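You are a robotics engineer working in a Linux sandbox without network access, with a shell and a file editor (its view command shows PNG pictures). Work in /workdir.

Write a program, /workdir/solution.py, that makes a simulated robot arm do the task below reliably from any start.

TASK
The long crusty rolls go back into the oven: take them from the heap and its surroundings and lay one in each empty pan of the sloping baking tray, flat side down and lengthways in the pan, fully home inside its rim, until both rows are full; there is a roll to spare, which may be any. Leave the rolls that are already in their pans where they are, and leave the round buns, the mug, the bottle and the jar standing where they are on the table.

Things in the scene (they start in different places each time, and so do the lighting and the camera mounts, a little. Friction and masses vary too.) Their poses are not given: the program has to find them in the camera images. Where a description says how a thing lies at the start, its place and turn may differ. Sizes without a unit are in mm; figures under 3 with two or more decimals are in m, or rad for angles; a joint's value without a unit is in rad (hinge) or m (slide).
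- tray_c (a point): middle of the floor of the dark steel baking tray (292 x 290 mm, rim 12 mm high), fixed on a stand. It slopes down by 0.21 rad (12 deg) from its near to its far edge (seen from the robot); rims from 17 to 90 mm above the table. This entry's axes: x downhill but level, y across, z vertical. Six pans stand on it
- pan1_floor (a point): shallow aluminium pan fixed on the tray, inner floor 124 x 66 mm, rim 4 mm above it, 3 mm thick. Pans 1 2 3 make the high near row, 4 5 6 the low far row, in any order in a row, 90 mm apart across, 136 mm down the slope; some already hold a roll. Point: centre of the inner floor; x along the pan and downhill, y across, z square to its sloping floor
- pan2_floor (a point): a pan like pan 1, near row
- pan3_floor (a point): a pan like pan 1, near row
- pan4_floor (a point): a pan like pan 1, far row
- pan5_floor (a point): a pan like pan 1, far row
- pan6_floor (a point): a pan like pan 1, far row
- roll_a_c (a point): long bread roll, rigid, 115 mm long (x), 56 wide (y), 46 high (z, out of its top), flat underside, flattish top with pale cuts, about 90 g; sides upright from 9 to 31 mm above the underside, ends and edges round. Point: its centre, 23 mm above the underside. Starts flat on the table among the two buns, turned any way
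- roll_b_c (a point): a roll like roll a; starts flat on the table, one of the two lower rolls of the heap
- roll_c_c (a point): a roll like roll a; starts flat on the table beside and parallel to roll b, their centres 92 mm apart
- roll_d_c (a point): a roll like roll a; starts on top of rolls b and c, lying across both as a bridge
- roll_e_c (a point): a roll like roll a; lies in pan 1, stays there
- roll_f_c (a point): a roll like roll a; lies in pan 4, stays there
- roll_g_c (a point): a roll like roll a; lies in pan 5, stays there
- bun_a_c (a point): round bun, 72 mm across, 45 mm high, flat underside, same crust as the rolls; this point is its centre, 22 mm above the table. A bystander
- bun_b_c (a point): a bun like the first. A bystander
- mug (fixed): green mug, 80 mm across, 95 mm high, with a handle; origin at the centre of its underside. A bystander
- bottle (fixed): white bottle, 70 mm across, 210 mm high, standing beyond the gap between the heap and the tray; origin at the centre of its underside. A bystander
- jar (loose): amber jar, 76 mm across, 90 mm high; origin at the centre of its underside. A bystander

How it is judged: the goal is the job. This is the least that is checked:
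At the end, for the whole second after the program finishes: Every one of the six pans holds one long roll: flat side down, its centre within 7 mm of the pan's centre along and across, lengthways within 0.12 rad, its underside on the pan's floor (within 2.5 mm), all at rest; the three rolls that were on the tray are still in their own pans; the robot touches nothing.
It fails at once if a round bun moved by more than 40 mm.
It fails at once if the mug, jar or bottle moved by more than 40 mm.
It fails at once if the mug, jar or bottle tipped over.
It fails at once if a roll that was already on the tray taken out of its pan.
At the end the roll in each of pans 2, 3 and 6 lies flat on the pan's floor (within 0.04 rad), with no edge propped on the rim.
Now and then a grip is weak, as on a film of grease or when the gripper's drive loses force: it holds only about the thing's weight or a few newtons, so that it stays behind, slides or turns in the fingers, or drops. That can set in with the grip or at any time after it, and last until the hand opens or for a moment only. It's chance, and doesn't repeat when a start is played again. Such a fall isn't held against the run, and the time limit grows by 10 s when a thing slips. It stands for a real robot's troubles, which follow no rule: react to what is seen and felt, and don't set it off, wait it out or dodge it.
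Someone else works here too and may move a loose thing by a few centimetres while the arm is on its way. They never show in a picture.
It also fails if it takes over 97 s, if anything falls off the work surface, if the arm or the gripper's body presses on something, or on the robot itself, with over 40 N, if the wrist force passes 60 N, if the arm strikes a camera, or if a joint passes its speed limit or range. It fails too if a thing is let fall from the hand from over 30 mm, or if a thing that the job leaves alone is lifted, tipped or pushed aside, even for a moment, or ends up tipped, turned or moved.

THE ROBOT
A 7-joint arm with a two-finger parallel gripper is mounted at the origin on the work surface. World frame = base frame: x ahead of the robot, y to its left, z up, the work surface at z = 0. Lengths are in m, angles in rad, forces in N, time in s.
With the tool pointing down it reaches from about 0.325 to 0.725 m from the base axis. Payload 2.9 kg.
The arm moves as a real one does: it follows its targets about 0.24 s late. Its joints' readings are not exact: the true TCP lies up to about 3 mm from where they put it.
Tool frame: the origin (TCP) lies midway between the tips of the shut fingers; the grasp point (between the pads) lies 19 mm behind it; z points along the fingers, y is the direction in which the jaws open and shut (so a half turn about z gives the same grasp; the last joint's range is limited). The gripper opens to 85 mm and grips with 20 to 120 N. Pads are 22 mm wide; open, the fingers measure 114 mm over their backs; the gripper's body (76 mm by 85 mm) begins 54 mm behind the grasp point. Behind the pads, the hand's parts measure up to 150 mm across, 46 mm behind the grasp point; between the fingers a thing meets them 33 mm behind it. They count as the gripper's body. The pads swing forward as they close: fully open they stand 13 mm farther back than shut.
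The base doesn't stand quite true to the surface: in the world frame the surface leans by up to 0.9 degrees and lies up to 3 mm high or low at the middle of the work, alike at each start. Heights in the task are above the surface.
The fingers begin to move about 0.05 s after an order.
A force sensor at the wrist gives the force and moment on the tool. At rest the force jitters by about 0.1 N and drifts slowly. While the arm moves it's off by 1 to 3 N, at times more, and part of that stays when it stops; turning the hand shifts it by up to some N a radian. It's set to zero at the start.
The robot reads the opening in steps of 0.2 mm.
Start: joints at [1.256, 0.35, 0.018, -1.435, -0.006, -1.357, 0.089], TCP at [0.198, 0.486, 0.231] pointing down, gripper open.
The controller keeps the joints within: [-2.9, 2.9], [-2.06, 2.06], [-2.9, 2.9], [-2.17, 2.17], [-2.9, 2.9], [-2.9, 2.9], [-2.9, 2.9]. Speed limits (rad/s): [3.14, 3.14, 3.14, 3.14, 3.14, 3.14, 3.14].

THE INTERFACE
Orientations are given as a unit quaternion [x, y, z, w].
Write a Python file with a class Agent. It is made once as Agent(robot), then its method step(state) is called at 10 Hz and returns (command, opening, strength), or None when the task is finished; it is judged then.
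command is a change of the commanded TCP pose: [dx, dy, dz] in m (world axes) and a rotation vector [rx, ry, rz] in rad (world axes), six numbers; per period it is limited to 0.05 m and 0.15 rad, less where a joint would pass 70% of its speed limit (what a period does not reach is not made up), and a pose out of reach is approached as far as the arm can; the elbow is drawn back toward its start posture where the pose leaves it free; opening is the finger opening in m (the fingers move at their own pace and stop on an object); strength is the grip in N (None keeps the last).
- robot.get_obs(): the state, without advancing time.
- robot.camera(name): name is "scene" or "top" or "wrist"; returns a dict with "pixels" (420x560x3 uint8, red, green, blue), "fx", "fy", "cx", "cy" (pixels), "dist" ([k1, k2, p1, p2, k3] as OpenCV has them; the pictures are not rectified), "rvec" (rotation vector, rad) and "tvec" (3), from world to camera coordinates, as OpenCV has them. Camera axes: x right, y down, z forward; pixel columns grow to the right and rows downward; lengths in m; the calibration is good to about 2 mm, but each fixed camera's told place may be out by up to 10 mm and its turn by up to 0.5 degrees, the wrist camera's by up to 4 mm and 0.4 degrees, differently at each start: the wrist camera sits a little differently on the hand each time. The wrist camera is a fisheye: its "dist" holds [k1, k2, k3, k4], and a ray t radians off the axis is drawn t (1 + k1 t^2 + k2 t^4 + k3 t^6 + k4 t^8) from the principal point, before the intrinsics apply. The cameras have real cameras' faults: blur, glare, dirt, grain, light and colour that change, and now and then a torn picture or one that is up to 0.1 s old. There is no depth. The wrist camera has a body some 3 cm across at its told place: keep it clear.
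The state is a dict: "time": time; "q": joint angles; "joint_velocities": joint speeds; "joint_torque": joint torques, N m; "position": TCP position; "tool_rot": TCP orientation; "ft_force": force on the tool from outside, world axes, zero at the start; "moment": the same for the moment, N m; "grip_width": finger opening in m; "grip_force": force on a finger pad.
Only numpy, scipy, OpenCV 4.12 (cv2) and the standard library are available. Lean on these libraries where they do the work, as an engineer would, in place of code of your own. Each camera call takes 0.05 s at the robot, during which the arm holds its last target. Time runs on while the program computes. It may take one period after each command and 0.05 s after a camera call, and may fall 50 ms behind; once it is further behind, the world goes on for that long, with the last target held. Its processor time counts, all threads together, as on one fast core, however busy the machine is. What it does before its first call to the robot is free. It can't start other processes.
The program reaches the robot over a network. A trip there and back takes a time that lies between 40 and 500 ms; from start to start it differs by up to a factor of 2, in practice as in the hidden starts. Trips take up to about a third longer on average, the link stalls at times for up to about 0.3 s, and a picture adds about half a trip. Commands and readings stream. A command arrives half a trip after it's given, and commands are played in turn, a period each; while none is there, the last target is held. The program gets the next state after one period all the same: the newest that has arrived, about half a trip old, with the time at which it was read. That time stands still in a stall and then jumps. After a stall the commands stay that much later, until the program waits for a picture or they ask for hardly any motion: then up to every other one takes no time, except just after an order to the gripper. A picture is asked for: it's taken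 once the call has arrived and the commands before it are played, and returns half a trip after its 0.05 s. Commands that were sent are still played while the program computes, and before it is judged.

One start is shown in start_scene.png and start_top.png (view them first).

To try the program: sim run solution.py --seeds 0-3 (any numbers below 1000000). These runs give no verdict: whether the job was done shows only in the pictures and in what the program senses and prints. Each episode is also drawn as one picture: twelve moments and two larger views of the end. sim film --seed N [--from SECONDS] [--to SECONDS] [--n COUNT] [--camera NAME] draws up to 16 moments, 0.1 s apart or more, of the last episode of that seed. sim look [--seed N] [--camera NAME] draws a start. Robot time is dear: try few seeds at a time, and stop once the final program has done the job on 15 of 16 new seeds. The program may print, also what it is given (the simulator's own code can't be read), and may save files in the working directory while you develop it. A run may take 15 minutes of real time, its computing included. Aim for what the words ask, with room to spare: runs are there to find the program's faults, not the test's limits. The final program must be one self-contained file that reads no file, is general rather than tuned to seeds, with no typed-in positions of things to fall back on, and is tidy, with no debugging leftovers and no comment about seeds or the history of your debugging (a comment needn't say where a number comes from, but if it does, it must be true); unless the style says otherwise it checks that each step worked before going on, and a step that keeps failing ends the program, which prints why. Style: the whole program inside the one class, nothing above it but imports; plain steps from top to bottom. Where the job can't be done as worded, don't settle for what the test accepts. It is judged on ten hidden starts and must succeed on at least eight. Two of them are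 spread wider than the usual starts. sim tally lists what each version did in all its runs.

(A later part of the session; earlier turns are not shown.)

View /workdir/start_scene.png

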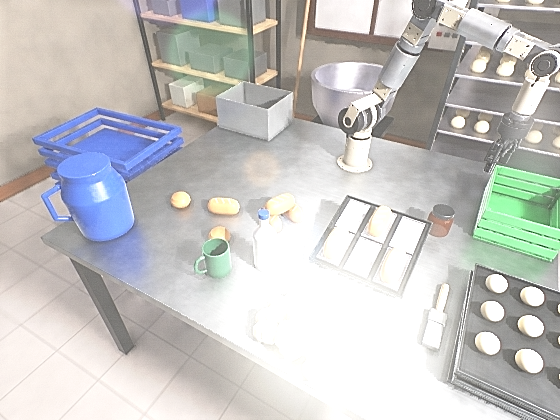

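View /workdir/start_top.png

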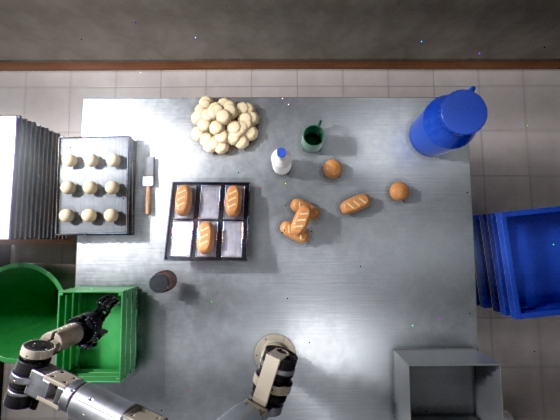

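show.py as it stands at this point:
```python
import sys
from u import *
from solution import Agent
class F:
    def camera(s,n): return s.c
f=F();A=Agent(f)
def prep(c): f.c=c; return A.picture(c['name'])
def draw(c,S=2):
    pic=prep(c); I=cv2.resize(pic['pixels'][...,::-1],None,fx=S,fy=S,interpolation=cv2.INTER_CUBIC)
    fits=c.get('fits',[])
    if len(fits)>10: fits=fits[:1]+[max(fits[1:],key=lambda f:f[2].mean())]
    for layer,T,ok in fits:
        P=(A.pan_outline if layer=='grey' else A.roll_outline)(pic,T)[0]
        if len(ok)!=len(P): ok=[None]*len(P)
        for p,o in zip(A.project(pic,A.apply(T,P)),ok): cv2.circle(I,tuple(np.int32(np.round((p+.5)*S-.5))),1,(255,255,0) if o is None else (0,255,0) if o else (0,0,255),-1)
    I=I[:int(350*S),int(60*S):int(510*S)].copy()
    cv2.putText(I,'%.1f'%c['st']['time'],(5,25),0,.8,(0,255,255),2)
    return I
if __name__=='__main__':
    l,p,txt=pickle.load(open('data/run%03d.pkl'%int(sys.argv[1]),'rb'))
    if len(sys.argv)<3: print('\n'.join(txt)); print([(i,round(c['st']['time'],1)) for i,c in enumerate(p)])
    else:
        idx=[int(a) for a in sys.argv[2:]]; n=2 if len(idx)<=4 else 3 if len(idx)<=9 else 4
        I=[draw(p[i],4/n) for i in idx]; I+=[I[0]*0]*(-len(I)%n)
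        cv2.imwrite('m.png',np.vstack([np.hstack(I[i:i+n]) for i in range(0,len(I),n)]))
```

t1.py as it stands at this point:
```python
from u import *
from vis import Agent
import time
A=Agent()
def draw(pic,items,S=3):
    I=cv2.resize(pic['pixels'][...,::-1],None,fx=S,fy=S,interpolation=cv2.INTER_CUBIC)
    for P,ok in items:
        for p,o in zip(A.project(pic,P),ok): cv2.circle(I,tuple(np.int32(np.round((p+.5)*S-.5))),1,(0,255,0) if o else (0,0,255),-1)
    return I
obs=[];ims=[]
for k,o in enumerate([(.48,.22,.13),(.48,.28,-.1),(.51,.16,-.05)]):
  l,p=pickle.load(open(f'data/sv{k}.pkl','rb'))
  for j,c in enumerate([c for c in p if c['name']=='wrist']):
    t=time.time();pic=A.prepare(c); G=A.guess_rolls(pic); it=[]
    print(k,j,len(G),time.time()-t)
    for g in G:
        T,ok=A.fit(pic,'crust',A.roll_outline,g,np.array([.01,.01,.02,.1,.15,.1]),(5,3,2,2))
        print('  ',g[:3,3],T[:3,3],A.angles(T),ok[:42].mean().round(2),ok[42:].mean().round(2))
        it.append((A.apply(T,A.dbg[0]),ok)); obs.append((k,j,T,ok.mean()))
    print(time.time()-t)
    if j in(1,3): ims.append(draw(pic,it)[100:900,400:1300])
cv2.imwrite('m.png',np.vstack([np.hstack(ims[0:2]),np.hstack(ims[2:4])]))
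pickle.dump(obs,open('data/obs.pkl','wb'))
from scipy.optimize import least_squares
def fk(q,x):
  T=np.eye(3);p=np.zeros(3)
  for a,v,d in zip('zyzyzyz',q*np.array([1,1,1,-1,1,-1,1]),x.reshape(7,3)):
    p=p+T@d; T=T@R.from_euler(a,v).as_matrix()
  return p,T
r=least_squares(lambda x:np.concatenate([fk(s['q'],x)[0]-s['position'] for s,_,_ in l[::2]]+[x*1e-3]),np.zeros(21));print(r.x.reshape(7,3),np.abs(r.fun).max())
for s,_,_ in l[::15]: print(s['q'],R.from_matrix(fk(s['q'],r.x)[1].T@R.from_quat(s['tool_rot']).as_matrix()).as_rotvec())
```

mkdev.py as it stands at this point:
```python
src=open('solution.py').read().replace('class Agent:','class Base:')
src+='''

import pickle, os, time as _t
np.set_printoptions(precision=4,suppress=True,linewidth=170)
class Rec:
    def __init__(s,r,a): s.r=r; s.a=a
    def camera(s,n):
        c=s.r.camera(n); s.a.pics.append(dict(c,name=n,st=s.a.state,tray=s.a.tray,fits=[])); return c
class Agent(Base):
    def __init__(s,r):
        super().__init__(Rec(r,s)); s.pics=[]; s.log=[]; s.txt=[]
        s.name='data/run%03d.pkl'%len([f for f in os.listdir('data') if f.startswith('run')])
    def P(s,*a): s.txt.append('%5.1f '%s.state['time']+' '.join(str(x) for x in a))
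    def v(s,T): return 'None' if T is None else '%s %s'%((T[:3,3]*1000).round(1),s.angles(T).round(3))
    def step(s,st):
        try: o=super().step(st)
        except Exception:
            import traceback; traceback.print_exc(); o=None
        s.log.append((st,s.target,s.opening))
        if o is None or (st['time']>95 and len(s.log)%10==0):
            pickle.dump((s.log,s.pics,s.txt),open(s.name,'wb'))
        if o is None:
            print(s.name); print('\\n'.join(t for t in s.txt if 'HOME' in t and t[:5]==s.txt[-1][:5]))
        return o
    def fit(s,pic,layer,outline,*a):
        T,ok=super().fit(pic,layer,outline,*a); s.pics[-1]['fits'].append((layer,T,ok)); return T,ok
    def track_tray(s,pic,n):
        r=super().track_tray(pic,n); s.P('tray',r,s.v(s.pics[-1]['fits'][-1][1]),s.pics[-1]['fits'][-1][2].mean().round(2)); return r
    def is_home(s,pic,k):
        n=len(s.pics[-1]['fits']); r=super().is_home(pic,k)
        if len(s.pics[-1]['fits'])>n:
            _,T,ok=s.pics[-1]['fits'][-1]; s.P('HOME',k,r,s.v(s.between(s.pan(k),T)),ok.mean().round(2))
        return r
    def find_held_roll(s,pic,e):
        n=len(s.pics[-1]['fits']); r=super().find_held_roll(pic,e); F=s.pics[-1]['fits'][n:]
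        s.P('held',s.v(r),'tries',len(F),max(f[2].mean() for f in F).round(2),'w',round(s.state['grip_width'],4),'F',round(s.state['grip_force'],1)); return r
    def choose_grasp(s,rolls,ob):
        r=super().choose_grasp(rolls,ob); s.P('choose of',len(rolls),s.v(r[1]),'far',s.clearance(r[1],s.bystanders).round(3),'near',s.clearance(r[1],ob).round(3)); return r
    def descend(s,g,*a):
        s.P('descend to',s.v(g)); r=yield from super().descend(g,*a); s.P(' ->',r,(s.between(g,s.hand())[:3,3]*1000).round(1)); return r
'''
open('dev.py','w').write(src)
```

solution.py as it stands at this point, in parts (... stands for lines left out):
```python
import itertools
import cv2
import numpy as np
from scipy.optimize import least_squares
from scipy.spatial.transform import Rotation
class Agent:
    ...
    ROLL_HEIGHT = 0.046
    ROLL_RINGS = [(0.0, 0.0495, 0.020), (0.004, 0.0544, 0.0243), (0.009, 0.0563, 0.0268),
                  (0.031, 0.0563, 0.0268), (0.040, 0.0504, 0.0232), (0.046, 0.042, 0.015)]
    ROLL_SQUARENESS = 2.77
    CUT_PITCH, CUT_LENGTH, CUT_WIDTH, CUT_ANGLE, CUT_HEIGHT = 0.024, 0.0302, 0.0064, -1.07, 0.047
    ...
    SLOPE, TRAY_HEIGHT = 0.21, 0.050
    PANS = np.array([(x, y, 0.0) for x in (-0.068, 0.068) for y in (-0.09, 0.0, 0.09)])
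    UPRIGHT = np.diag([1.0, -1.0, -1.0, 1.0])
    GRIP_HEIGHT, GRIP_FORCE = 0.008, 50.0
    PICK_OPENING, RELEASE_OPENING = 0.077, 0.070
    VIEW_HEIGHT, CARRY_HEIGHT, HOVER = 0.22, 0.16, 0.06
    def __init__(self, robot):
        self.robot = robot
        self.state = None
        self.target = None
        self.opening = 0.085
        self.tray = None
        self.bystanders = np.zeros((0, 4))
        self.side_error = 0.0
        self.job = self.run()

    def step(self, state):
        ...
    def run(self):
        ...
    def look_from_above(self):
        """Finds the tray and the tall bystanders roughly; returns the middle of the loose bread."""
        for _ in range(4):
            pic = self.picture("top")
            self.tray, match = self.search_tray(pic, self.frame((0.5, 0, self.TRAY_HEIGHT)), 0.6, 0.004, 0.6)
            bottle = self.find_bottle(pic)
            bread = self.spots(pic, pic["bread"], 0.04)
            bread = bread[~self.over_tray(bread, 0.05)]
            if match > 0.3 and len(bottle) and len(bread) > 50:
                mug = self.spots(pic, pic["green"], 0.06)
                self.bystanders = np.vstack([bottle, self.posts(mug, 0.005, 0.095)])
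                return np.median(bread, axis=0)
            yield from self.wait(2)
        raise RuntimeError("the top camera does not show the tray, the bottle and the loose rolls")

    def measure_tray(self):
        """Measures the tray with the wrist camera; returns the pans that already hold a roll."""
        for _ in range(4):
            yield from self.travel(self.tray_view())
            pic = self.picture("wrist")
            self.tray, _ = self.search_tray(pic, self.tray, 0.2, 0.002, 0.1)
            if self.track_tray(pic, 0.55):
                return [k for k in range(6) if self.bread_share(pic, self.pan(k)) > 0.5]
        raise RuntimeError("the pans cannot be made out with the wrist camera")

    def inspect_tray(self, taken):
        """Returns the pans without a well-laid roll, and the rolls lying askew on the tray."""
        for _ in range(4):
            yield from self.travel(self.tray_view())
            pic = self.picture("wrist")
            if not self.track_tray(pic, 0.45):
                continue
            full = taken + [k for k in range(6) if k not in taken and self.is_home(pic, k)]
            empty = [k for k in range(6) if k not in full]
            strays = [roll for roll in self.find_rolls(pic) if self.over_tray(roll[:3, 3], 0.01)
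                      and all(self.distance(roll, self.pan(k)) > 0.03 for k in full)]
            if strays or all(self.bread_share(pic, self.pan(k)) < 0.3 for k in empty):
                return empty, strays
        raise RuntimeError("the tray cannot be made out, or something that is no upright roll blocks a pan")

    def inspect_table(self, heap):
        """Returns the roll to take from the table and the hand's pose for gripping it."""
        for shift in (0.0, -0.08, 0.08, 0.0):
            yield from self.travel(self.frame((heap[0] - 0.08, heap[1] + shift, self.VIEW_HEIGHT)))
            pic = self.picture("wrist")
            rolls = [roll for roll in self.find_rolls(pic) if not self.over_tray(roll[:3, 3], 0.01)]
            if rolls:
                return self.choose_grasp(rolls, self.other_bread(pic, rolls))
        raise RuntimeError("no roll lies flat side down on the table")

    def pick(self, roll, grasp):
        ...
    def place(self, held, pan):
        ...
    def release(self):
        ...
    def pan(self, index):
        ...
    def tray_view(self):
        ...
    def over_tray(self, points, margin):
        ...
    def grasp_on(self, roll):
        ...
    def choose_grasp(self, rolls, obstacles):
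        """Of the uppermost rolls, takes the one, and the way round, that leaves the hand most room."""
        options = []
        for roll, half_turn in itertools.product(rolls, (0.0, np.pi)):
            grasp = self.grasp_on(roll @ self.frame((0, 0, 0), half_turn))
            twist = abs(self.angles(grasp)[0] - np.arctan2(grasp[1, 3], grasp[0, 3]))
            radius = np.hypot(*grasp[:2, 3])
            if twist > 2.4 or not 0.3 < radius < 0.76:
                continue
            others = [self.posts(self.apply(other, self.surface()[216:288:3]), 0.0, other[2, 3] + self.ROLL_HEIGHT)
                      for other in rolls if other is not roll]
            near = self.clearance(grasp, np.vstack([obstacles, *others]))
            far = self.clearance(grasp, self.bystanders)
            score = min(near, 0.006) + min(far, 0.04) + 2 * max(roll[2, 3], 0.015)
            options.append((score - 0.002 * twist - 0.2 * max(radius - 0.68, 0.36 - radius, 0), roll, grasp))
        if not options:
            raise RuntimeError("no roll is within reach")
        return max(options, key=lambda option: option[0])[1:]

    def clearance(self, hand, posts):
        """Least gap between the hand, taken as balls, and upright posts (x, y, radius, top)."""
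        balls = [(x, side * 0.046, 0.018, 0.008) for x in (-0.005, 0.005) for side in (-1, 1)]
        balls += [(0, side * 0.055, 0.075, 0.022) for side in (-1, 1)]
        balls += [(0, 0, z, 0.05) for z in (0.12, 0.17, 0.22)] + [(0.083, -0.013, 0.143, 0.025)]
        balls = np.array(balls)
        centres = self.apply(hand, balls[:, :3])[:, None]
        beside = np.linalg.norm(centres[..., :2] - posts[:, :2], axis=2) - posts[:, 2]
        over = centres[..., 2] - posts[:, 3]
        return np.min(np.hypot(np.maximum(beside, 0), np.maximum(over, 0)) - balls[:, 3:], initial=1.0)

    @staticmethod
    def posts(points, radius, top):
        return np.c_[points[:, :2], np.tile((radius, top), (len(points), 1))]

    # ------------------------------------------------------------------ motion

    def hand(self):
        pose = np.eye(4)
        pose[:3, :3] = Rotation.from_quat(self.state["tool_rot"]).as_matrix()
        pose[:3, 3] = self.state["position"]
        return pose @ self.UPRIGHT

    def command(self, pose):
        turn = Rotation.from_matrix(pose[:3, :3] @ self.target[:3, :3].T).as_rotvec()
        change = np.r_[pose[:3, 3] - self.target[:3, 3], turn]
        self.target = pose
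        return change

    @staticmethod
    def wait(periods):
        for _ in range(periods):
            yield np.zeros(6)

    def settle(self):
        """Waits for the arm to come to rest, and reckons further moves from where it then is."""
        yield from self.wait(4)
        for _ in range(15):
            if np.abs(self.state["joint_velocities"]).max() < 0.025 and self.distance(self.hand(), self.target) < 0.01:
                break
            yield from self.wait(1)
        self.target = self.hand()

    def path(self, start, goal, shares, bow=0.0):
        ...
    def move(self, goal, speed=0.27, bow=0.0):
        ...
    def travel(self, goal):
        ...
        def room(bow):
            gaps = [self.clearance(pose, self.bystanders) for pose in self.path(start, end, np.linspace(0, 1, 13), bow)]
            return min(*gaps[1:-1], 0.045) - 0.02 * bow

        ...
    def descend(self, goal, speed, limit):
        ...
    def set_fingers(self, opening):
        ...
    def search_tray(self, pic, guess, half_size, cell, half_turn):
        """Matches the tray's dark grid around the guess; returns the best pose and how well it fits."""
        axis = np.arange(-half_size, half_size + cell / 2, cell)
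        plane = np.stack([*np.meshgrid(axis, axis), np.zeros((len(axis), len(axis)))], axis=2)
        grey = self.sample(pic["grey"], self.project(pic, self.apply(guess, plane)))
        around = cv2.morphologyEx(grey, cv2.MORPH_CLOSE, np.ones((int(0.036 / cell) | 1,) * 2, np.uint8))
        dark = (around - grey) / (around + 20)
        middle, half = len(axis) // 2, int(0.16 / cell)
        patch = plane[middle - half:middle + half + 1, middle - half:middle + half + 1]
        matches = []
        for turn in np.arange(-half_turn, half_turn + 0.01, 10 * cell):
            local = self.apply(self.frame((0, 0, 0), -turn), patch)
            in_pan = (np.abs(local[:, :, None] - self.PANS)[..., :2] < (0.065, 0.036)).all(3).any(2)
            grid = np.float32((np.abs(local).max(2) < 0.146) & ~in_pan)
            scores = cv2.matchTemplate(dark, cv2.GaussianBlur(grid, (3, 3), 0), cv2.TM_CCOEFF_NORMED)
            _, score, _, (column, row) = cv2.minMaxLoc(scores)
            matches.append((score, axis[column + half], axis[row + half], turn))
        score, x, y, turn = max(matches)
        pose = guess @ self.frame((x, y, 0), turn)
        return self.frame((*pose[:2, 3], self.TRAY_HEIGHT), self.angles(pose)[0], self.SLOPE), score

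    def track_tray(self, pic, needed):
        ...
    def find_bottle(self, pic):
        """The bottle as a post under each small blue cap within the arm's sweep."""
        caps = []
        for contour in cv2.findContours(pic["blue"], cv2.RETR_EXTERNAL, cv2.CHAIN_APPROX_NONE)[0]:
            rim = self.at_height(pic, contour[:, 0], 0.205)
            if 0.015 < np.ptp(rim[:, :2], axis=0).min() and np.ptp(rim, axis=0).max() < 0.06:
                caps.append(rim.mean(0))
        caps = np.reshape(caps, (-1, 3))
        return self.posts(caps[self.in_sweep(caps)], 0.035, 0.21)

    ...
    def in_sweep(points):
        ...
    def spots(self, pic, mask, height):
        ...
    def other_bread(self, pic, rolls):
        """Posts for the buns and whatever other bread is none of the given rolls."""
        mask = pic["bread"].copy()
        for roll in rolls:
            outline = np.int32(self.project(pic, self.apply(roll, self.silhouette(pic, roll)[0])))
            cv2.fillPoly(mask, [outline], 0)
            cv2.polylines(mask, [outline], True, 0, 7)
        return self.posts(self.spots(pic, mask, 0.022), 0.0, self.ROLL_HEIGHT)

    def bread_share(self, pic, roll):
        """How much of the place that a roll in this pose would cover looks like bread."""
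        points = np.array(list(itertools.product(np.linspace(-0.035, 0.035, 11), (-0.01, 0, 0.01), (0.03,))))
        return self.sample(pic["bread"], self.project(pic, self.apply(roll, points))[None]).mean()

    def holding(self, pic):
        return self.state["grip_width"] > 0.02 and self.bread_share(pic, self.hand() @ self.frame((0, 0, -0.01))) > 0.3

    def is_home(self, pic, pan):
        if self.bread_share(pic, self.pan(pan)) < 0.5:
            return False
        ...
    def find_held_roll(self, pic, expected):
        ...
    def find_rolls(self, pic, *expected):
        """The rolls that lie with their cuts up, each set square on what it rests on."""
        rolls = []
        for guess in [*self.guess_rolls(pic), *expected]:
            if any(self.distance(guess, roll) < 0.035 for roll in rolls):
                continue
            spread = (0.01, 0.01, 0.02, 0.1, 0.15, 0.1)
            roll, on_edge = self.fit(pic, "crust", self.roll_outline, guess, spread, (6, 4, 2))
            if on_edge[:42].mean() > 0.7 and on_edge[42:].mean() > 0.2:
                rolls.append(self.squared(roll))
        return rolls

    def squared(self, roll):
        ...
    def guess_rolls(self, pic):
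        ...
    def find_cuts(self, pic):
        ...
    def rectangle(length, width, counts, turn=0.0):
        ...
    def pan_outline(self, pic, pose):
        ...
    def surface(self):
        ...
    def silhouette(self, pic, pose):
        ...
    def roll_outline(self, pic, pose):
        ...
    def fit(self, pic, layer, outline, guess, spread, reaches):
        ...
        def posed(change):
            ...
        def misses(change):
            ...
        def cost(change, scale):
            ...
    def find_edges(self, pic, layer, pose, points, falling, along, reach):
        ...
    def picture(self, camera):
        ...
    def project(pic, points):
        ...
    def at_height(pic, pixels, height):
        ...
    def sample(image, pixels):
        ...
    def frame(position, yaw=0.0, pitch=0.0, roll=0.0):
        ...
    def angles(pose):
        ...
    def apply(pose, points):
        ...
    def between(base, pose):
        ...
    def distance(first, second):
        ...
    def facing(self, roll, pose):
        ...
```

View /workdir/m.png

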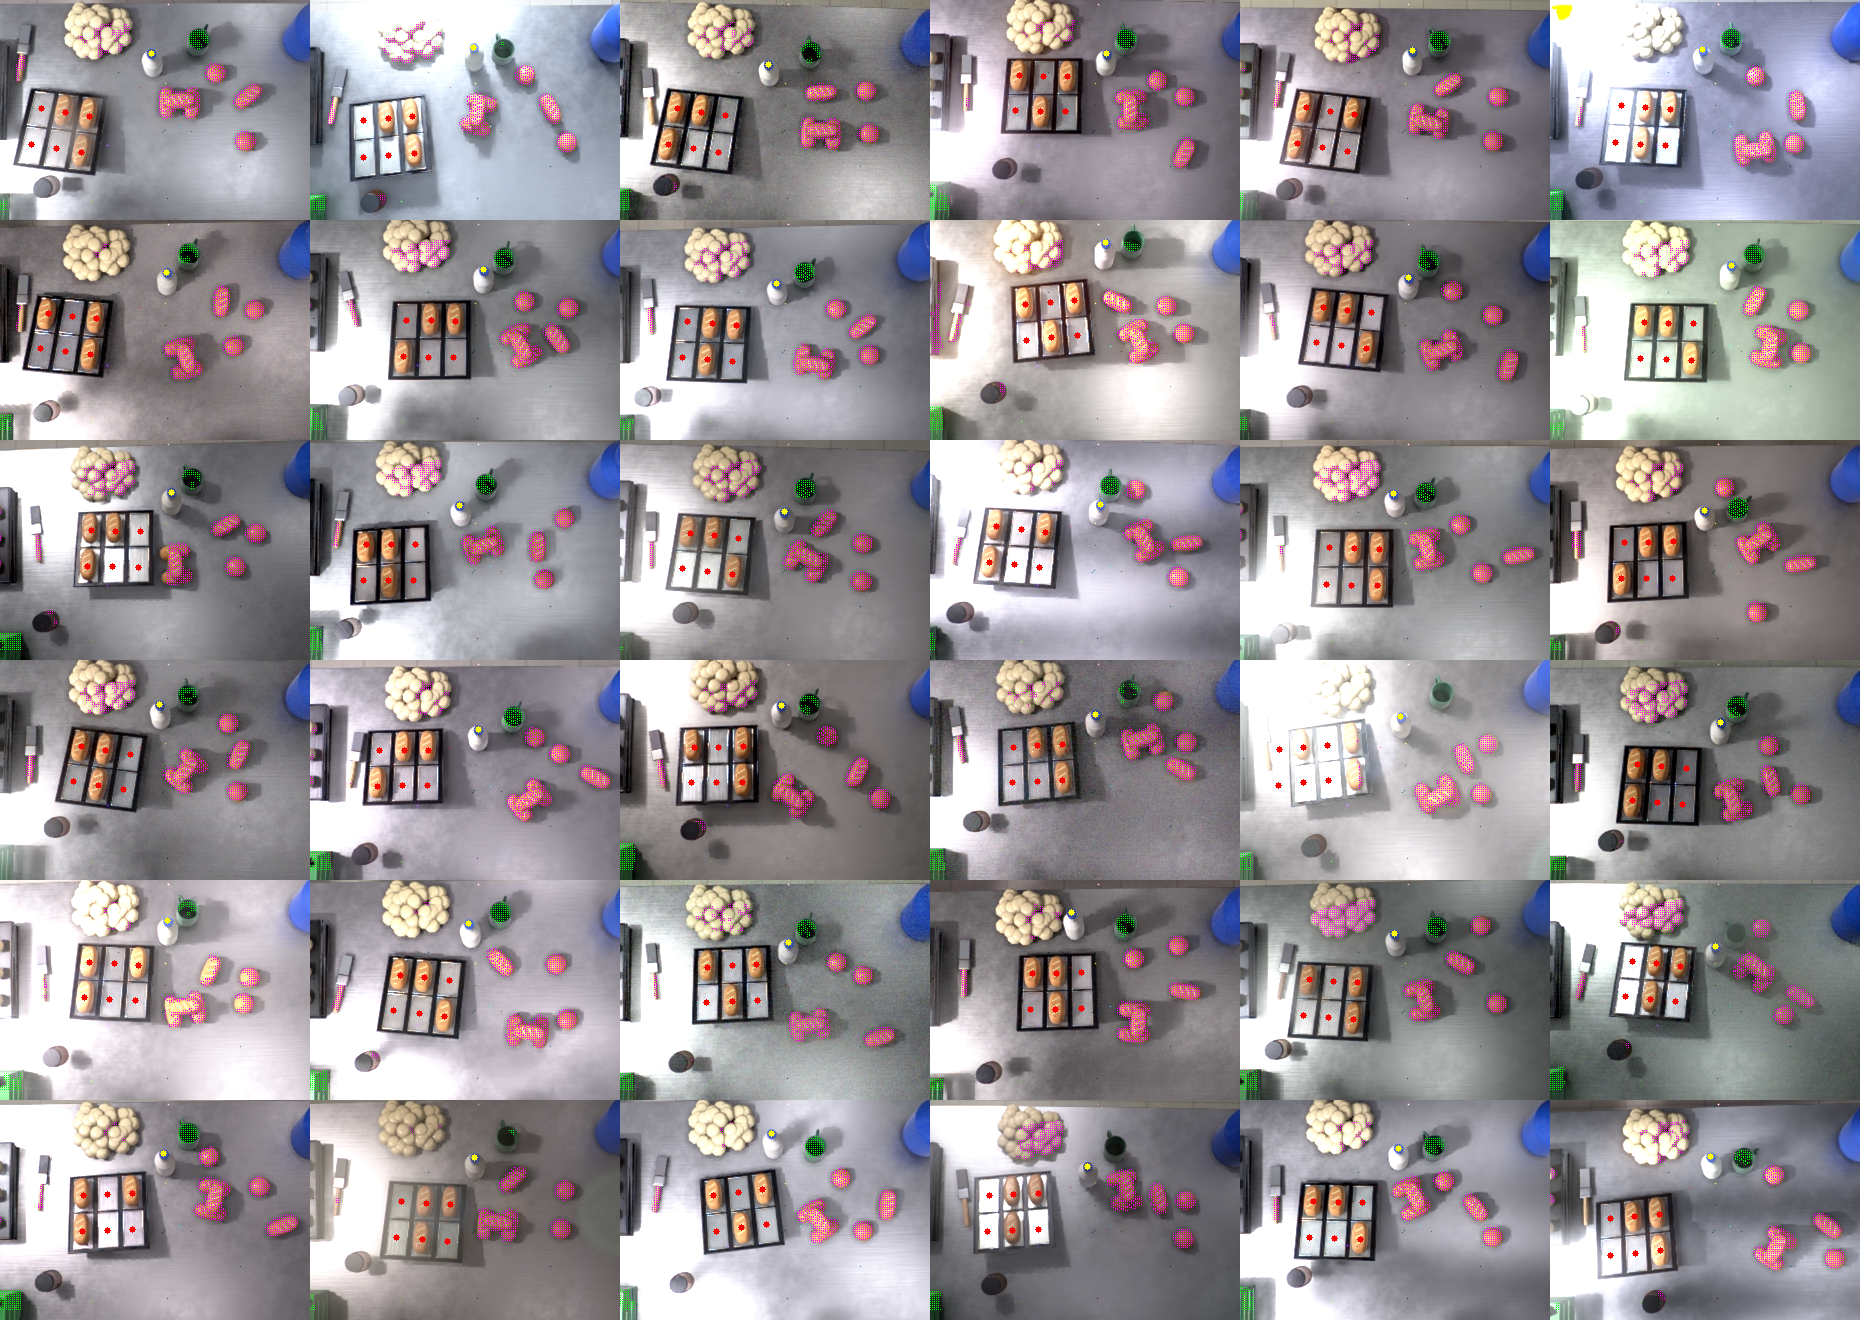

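```bash
cd /workdir; cat > ed.py <<'E'
def rep(*pairs):
    s=open('solution.py').read()
    for a,b in zip(pairs[::2],pairs[1::2]):
        assert s.count(a)==1,(s.count(a),a)
        s=s.replace(a,b)
    open('solution.py','w').write(s)
E
python3 - <<'E'
from ed import rep
rep('''        self.bystanders = np.zeros((0, 4))
''','''        self.bottle = None
        self.mug = None
''',
'''            bottle = self.find_bottle(pic)
            bread = self.spots(pic, pic["bread"], 0.04)
            bread = bread[~self.over_tray(bread, 0.05)]
            if match > 0.3 and len(bottle) and len(bread) > 50:
                mug = self.spots(pic, pic["green"], 0.06)
                self.bystanders = np.vstack([bottle, self.posts(mug, 0.005, 0.095)])
''','''            self.bottle = self.find_bottle(pic)
            self.mug = self.posts(self.spots(pic, pic["green"], 0.06) + (0, 0, 0.035), 0.005)
            bread = self.spots(pic, pic["bread"], 0.04)
            bread = bread[~self.over_tray(bread, 0.03) & (np.hypot(bread[:, 0], bread[:, 1]) < 0.73)]
            if match > 0.3 and len(self.bottle) and len(bread) > 50:
''',
'''            self.tray, _ = self.search_tray(pic, self.tray, 0.2, 0.002, 0.1)
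''','''            self.tray, _ = self.search_tray(pic, self.tray, 0.28, 0.003, 0.12)
''',
'''            if rolls:
                return self.choose_grasp(rolls, self.other_bread(pic, rolls))
''','''            for cap in self.find_bottle(pic):
                self.bottle[np.linalg.norm(self.bottle - cap, axis=1) < 0.03] = cap
            if rolls:
                return self.choose_grasp(rolls, self.other_bread(pic, rolls))
''',
'''            others = [self.posts(self.apply(other, self.surface()[216:288:3]), 0.0, other[2, 3] + self.ROLL_HEIGHT)
                      for other in rolls if other is not roll]
            near = self.clearance(grasp, np.vstack([obstacles, *others]))
            far = self.clearance(grasp, self.bystanders)
            score = min(near, 0.006) + min(far, 0.04) + 2 * max(roll[2, 3], 0.015)
''','''            others = [self.posts(self.apply(other, self.surface())) for other in rolls if other is not roll]
            near = self.clearance(grasp, np.vstack([obstacles, *others]))
            far = self.clearance(grasp, self.fixtures())
            score = 3 * min(near, 0.006) + min(far, 0.03) + 2 * max(roll[2, 3], 0.015)
''',
'''        balls += [(0, side * 0.055, 0.075, 0.022) for side in (-1, 1)]
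''','''        balls += [(0, side * y, z, r) for y, z, r in ((0.05, 0.042, 0.011), (0.055, 0.07, 0.02)) for side in (-1, 1)]
''',
'''    @staticmethod
    def posts(points, radius, top):
        return np.c_[points[:, :2], np.tile((radius, top), (len(points), 1))]
''','''    @staticmethod
    def posts(tops, radius=0.0):
        return np.c_[tops, np.full(len(tops), radius)]

    def fixtures(self):
        """Posts for the bottle, the mug, the tray's rim and a roll in each pan."""
        rim = self.rectangle(0.292, 0.292, (20, 20))[0] + (0, 0, 0.01)
        rolls = (self.PANS[:, None] + self.surface()[::5]).reshape(-1, 3)
        return np.vstack([self.bottle, self.mug, self.posts(self.apply(self.tray, np.vstack([rim, rolls])))])
''',
'(x, y, radius, top)','(x, y, top, radius)',
'''axis=2) - posts[:, 2]
        over = centres[..., 2] - posts[:, 3]''','''axis=2) - posts[:, 3]
        over = centres[..., 2] - posts[:, 2]''',
'self.clearance(pose, self.bystanders)','self.clearance(pose, self.bottle)',
'self.posts(caps[self.in_sweep(caps)], 0.035, 0.21)','self.posts(caps[self.in_sweep(caps)], 0.035)',
'self.posts(self.spots(pic, mask, 0.022), 0.0, self.ROLL_HEIGHT)','self.posts(self.spots(pic, mask, 0.022) + (0, 0, 0.015))',
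'np.arange(-half_turn, half_turn + 0.01, 10 * cell)','np.arange(-half_turn, half_turn + 0.01, 0.04)',
)
E
sed -i 's/s.bystanders/s.fixtures()/' mkdev.py
cat > t4.py <<'E'
from show import *
import time
for k in range(3):
    l,p=pickle.load(open(f'data/sv{k}.pkl','rb'))
    A.picture=lambda n,c=p[0]: (setattr(f,'c',c),Agent.picture(A,n))[1]
    try: next(A.look_from_above())
    except StopIteration as e: print('heap',e.value,A.bottle,A.tray[:3,3])
    del A.picture
    for j,c in enumerate(p[2:6]):
        t=time.time();pic=prep(c)
        if j<2:
            A.tray,m=A.search_tray(pic,A.tray,.28,.003,.12); print(m,A.track_tray(pic,.55),A.tray[:3,3],[A.bread_share(pic,A.pan(k)).round(2) for k in range(6)],[A.is_home(pic,k) for k in range(6)])
        rolls=A.find_rolls(pic); print([r[:3,3] for r in rolls],A.find_bottle(pic))
        if j==2: print(A.choose_grasp(rolls,A.other_bread(pic,rolls))[1][:3,3])
        print(time.time()-t)
E
python3 t4.py
```

```text
heap [ 0.5256 -0.0991  0.04  ] [[ 0.732  -0.0435  0.205   0.035 ]] [0.452 0.272 0.05 ]
0.7462214827537537 True [0.4583 0.2649 0.0522] [np.float64(1.0), np.float64(0.0), np.float64(0.0), np.float64(1.0), np.float64(1.0), np.float64(0.0)] [np.True_, False, False, np.True_, np.True_, False]
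[array([0.5349, 0.1821, 0.0356]), array([0.5222, 0.272 , 0.0374]), array([ 0.5367, -0.0636,  0.042 ]), array([0.403 , 0.1677, 0.0659])] [[ 0.7346 -0.0467  0.205   0.035 ]]
0.2792232036590576
0.7235955595970154 True [0.4591 0.2646 0.0524] [np.float64(0.94), np.float64(0.0), np.float64(0.0), np.float64(1.0), np.float64(1.0), np.float64(0.0)] [np.True_, False, False, np.True_, np.True_, False]
[array([0.535 , 0.1834, 0.0383]), array([0.5227, 0.2719, 0.0395]), array([ 0.5363, -0.0632,  0.042 ])] []
0.2620255947113037
[array([ 0.5391, -0.0604,  0.0444]), array([ 0.5517, -0.3366, -0.0015]), array([0.4048, 0.1674, 0.0679])] []
[0.4063 0.1672 0.0758]
0.14547944068908691
[array([ 0.5553, -0.3362, -0.0021])] [[ 0.7319 -0.0589  0.205   0.035 ]]
0.05157613754272461
heap [ 0.5002 -0.2141  0.04  ] [[ 0.6889 -0.0004  0.205   0.035 ]] [0.48  0.256 0.05 ]
0.77696692943573 True [0.4653 0.253  0.0508] [np.float64(0.0), np.float64(0.0), np.float64(1.0), np.float64(0.0), np.float64(1.0), np.float64(1.0)] [False, False, np.True_, False, np.True_, np.True_]
[array([0.5407, 0.336 , 0.0362]), array([0.532 , 0.2455, 0.0388]), array([0.4096, 0.35  , 0.0649])] [[0.6685 0.0047 0.205  0.035 ]]
0.36440181732177734
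0.6864414215087891 True [0.4657 0.2532 0.0516] [np.float64(0.0), np.float64(0.0), np.float64(1.0), np.float64(0.0), np.float64(1.0), np.float64(1.0)] [False, False, np.True_, False, np.True_, np.True_]
[array([0.5329, 0.2448, 0.0389]), array([0.4099, 0.35  , 0.0656]), array([0.4262, 0.3371, 0.0801])] []
0.34181737899780273
[array([ 0.6177, -0.2003, -0.0015]), array([ 0.4731, -0.2005,  0.042 ])] [[ 0.6723 -0.0039  0.205   0.035 ]]
[ 0.4731 -0.2005  0.05  ]
0.0975196361541748
[array([ 0.6186, -0.1957, -0.0028]), array([ 0.4737, -0.194 ,  0.042 ])] [[ 0.6698 -0.0046  0.205   0.035 ]]
0.09616518020629883
heap [ 0.4273 -0.237   0.04  ] [[ 0.718 -0.021  0.205  0.035]] [0.484 0.2   0.05 ]
0.7677838206291199 True [0.4868 0.1986 0.0497] [np.float64(0.0), np.float64(1.0), np.float64(0.0), np.float64(1.0), np.float64(1.0), np.float64(0.0)] [False, np.True_, False, np.True_, np.True_, False]
[array([0.5528, 0.1947, 0.0358]), array([0.5505, 0.1033, 0.0325]), array([0.4214, 0.2021, 0.0627])] [[ 0.712  -0.0121  0.205   0.035 ]]
0.31901097297668457
0.7839027047157288 True [0.4868 0.1985 0.0492] [np.float64(0.0), np.float64(1.0), np.float64(0.0), np.float64(1.0), np.float64(1.0), np.float64(0.0)] [False, np.True_, False, np.True_, np.True_, False]
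[array([0.5519, 0.1947, 0.0375]), array([0.5494, 0.1037, 0.0344]), array([0.4222, 0.2016, 0.0636])] []
0.31441640853881836
[array([ 0.5573, -0.3714, -0.004 ]), array([0.4278, 0.192 , 0.0698]), array([ 0.3949, -0.2073,  0.042 ])] [[ 0.7167 -0.0236  0.205   0.035 ]]
[0.4289 0.1924 0.0777]
0.14773082733154297
[array([ 0.5543, -0.372 , -0.004 ]), array([ 0.3913, -0.2065,  0.042 ])] [[ 0.6998 -0.0369  0.205   0.035 ]
 [ 0.5657 -0.2931  0.205   0.035 ]]
0.07172656059265137
```

```bash
cd /workdir; python3 - <<'E'
from ed import rep
rep('''all(self.distance(roll, self.pan(k)) > 0.03 for k in full)]''','''not any(self.look_alike(pic, roll, self.pan(k)) for k in full)]''',
'''            if any(self.distance(guess, roll) < 0.035 for roll in rolls):''','''            if any(self.look_alike(pic, guess, roll) for roll in rolls):''',
'''    def holding(self, pic):''','''    def look_alike(self, pic, first, second):
        """Whether two roll poses put the cuts on nearly the same lines of sight."""
        sights = [self.apply(roll, (0, 0, self.CUT_HEIGHT)) - pic["eye"] for roll in (first, second)]
        gap = np.linalg.norm(np.cross(*sights)) / np.linalg.norm(sights[0])
        return gap < 0.03 and abs(first[:3, 0] @ second[:3, 0]) > 0.9

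    def holding(self, pic):''')
E
python3 mkdev.py; sim run dev.py --seeds 0; python3 show.py 0
```

```text
seed 0: stopped at 107.01 s: out of time (107.01 s, 1.16 s of it while the program computed)
  peaks (forces smoothed over 0.04 s; joint_speed as a share of its limit): {'wrist_N': 13.25, 'joint_speed': 0.43}
seed 0 drawn, picture: /workdir/pics/film_5_0.png
1 run
  3.9 tray True [472.5 309.4  53.5] [-0.115  0.209  0.009] 0.94
  5.8 tray True [472.4 309.   53.3] [-0.115  0.208  0.015] 0.96
 10.0 choose of 2 [ 578.1 -114.2   50. ] [-1.506  0.     0.   ] far 0.065 near 0.026
 14.9 descend to [ 579.5 -113.1   52.6] [-1.532  0.     0.   ]
 16.2  -> False [-0.  -0.1  4.6]
 21.5 tray True [472.6 308.7  52.9] [-0.116  0.208  0.011] 0.87
 21.5 held [-1.  -1.3 -9. ] [-0.008  0.026  0.006] tries 1 0.76 w 0.0549 F 55.6
 23.6 tray True [472.7 307.9  52.7] [-0.116  0.208  0.012] 0.82
 23.6 held [-0.4 -0.2 -8.1] [-0.003  0.008  0.007] tries 1 0.71 w 0.0549 F 55.6
 23.6 descend to [420.3 404.7  80.5] [-0.113  0.199  0.005]
 24.8  -> False [0.1 1.4 6.2]
 24.8 descend to [417.6 405.1  67.8] [-0.113  0.199  0.005]
 26.6  -> True [0.5 0.9 7.8]
 29.5 tray True [472.3 309.2  53.2] [-0.115  0.209  0.014] 0.91
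 29.5 HOME 2 True [0.7 0.6 0. ] [-0.009  0.     0.   ] 0.88
 34.0 choose of 3 [ 574.  -162.4    7.6] [-0.034  0.     0.   ] far 0.105 near 0.074
 36.8 descend to [ 573.7 -163.2    6.7] [-0.041  0.     0.   ]
 38.0  -> False [-1.  -0.9  3.4]
 42.3 tray True [473.2 310.3  52.9] [-0.119  0.211  0.013] 0.67
 42.3 held [ 2.6 -2.7 -6.5] [-0.019  0.008  0.01 ] tries 1 0.75 w 0.0549 F 56.0
 43.8 tray True [473.6 308.3  53.8] [-0.116  0.208  0.016] 0.37
 43.8 held [ 2.9 -1.6 -6.9] [-0.005 -0.016  0.009] tries 1 0.8 w 0.0549 F 56.0
 43.8 descend to [550.3 391.5  53.5] [-0.111  0.224  0.009]
 45.0  -> False [ 0.3  0.3 -0.3]
 45.0 descend to [547.7 392.   40.8] [-0.111  0.224  0.009]
 46.5  -> True [ 0.8 -1.2  6.5]
 49.6 tray True [472.3 308.9  53.3] [-0.114  0.208  0.019] 0.88
 49.6 HOME 5 True [-1.1 -0.3  0. ] [-0. -0.  0.] 0.9
 49.6 choose of 1 [420.8 407.6  77.4] [-0.115  0.185  0.028] far 0.009 near 1.0
 51.9 descend to [421.  406.9  76.2] [-0.129  0.213  0.023]
 53.1  -> False [0.1 0.6 4.5]
 55.2 tray True [472.6 308.5  52.8] [-0.116  0.208  0.013] 0.85
 55.2 held [ -0.9  -1.3 -12.7] [-0.011  0.034  0.006] tries 1 0.72 w 0.0545 F 59.1
 56.7 tray True [472.8 307.9  52.7] [-0.117  0.208  0.012] 0.77
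 56.7 held [  1.9  -2.  -13.1] [-0.002  0.    -0.001] tries 1 0.69 w 0.0545 F 59.2
 56.7 descend to [419.6 406.6  85.9] [-0.115  0.208  0.012]
 57.9  -> False [ 0.3 -1.3 -0.5]
 57.9 descend to [416.9 407.   73.2] [-0.115  0.208  0.012]
 59.2  -> True [0.8 0.4 7.4]
 61.8 tray True [472.3 309.1  53.5] [-0.115  0.208  0.014] 0.87
 61.8 HOME 5 True [-1.2 -0.5 -0. ] [-0.006 -0.     0.   ] 0.86
 61.8 choose of 1 [418.5 409.5  77.8] [-0.123  0.22   0.026] far 0.008 near 1.0
 64.2 descend to [420.  408.9  76.8] [-0.142  0.221  0.031]
 65.5  -> False [-0.1  0.3  4.9]
 67.8 tray True [472.5 308.6  52.8] [-0.117  0.207  0.011] 0.9
 67.8 held [-1.5 -1.6 -9.6] [-0.001  0.005 -0.016] tries 1 0.82 w 0.0549 F 56.0
 69.2 tray True [472.9 307.8  52.7] [-0.117  0.208  0.011] 0.81
 69.2 held [ 1.7 -2.9 -9.9] [ 0.002 -0.02  -0.028] tries 1 0.79 w 0.0549 F 56.0
 69.2 descend to [419.4 407.2  82.8] [-0.118  0.228  0.039]
 70.4  -> False [ 1.3 -1.1  0.7]
 70.4 descend to [416.7 407.7  70. ] [-0.118  0.228  0.039]
 71.7  -> True [ 0.8 -0.4  7.2]
 74.6 tray True [472.4 309.1  53.1] [-0.115  0.208  0.014] 0.85
 74.6 HOME 5 True [-1.2 -0.2  0. ] [-0.001 -0.001  0.   ] 0.9
 74.6 choose of 1 [419.4 409.2  78.1] [-0.129  0.193  0.014] far 0.008 near 1.0
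 76.9 descend to [419.  408.7  75.9] [-0.137  0.227  0.022]
 78.2  -> False [-0.6  1.4  3.6]
 80.5 tray True [472.6 308.7  52.7] [-0.117  0.208  0.01 ] 0.87
 80.5 held [ 0.2 -2.  -8. ] [-0.008 -0.008 -0.01 ] tries 1 0.77 w 0.0549 F 56.7
 82.0 tray True [472.8 307.8  52.6] [-0.117  0.208  0.011] 0.82
 82.0 held [ 1.4 -2.  -8.5] [-0.016 -0.018 -0.01 ] tries 1 0.81 w 0.0549 F 56.7
 82.0 descend to [419.2 406.5  81.1] [-0.1    0.226  0.024]
 83.2  -> False [ 1.  -0.8  1.4]
 83.2 descend to [416.5 406.9  68.4] [-0.1    0.226  0.024]
 84.6  -> True [ 0.3 -0.1  7.2]
 87.4 tray True [472.4 309.1  53.5] [-0.115  0.208  0.015] 0.88
 87.4 HOME 5 True [-1.1 -0.5  0. ] [-0.003 -0.     0.   ] 0.83
 87.4 choose of 1 [419.2 408.3  78.4] [-0.102  0.21   0.037] far 0.009 near 1.0
 90.0 descend to [419.5 407.6  75.9] [-0.116  0.219  0.026]
 91.3  -> False [-0.2  0.8  3.2]
 93.5 tray True [472.6 308.6  52.7] [-0.117  0.206  0.011] 0.88
 93.5 held [ 0.5 -1.9 -7.5] [ 0.001 -0.013 -0.01 ] tries 1 0.74 w 0.0549 F 56.3
 95.0 tray True [472.9 307.8  52.8] [-0.117  0.208  0.011] 0.82
 95.0 held [ 1.  -2.6 -9. ] [ 0.    -0.012 -0.021] tries 1 0.75 w 0.0549 F 56.3
 95.0 descend to [419.7 406.9  81.9] [-0.117  0.22   0.032]
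 96.0  -> False [ 0.2 -0.3  0.4]
 96.0 descend to [417.1 407.4  69.2] [-0.117  0.22   0.032]
 97.4  -> True [ 0.9 -0.9  6.6]
100.0 tray True [472.3 309.   53.4] [-0.115  0.208  0.016] 0.87
100.0 HOME 5 True [-1.1 -0.4  0. ] [-0.003 -0.     0.   ] 0.91
100.0 choose of 1 [419.6 408.9  77.2] [-0.119  0.202  0.025] far 0.009 near 1.0
105.6 descend to [420.1 408.2  76.4] [-0.136  0.231  0.034]
[(0, 0.0), (1, 3.9), (2, 5.8), (3, 10.0), (4, 14.4), (5, 21.5), (6, 23.6), (7, 29.5), (8, 34.0), (9, 36.2), (10, 42.3), (11, 43.8), (12, 49.6), (13, 51.2), (14, 55.2), (15, 56.7), (16, 61.8), (17, 63.6), (18, 67.8), (19, 69.2), (20, 74.6), (21, 76.3), (22, 80.5), (23, 82.0), (24, 87.4), (25, 89.4), (26, 93.5), (27, 95.0), (28, 100.0), (29, 101.8), (30, 103.0), (31, 104.9)]
```

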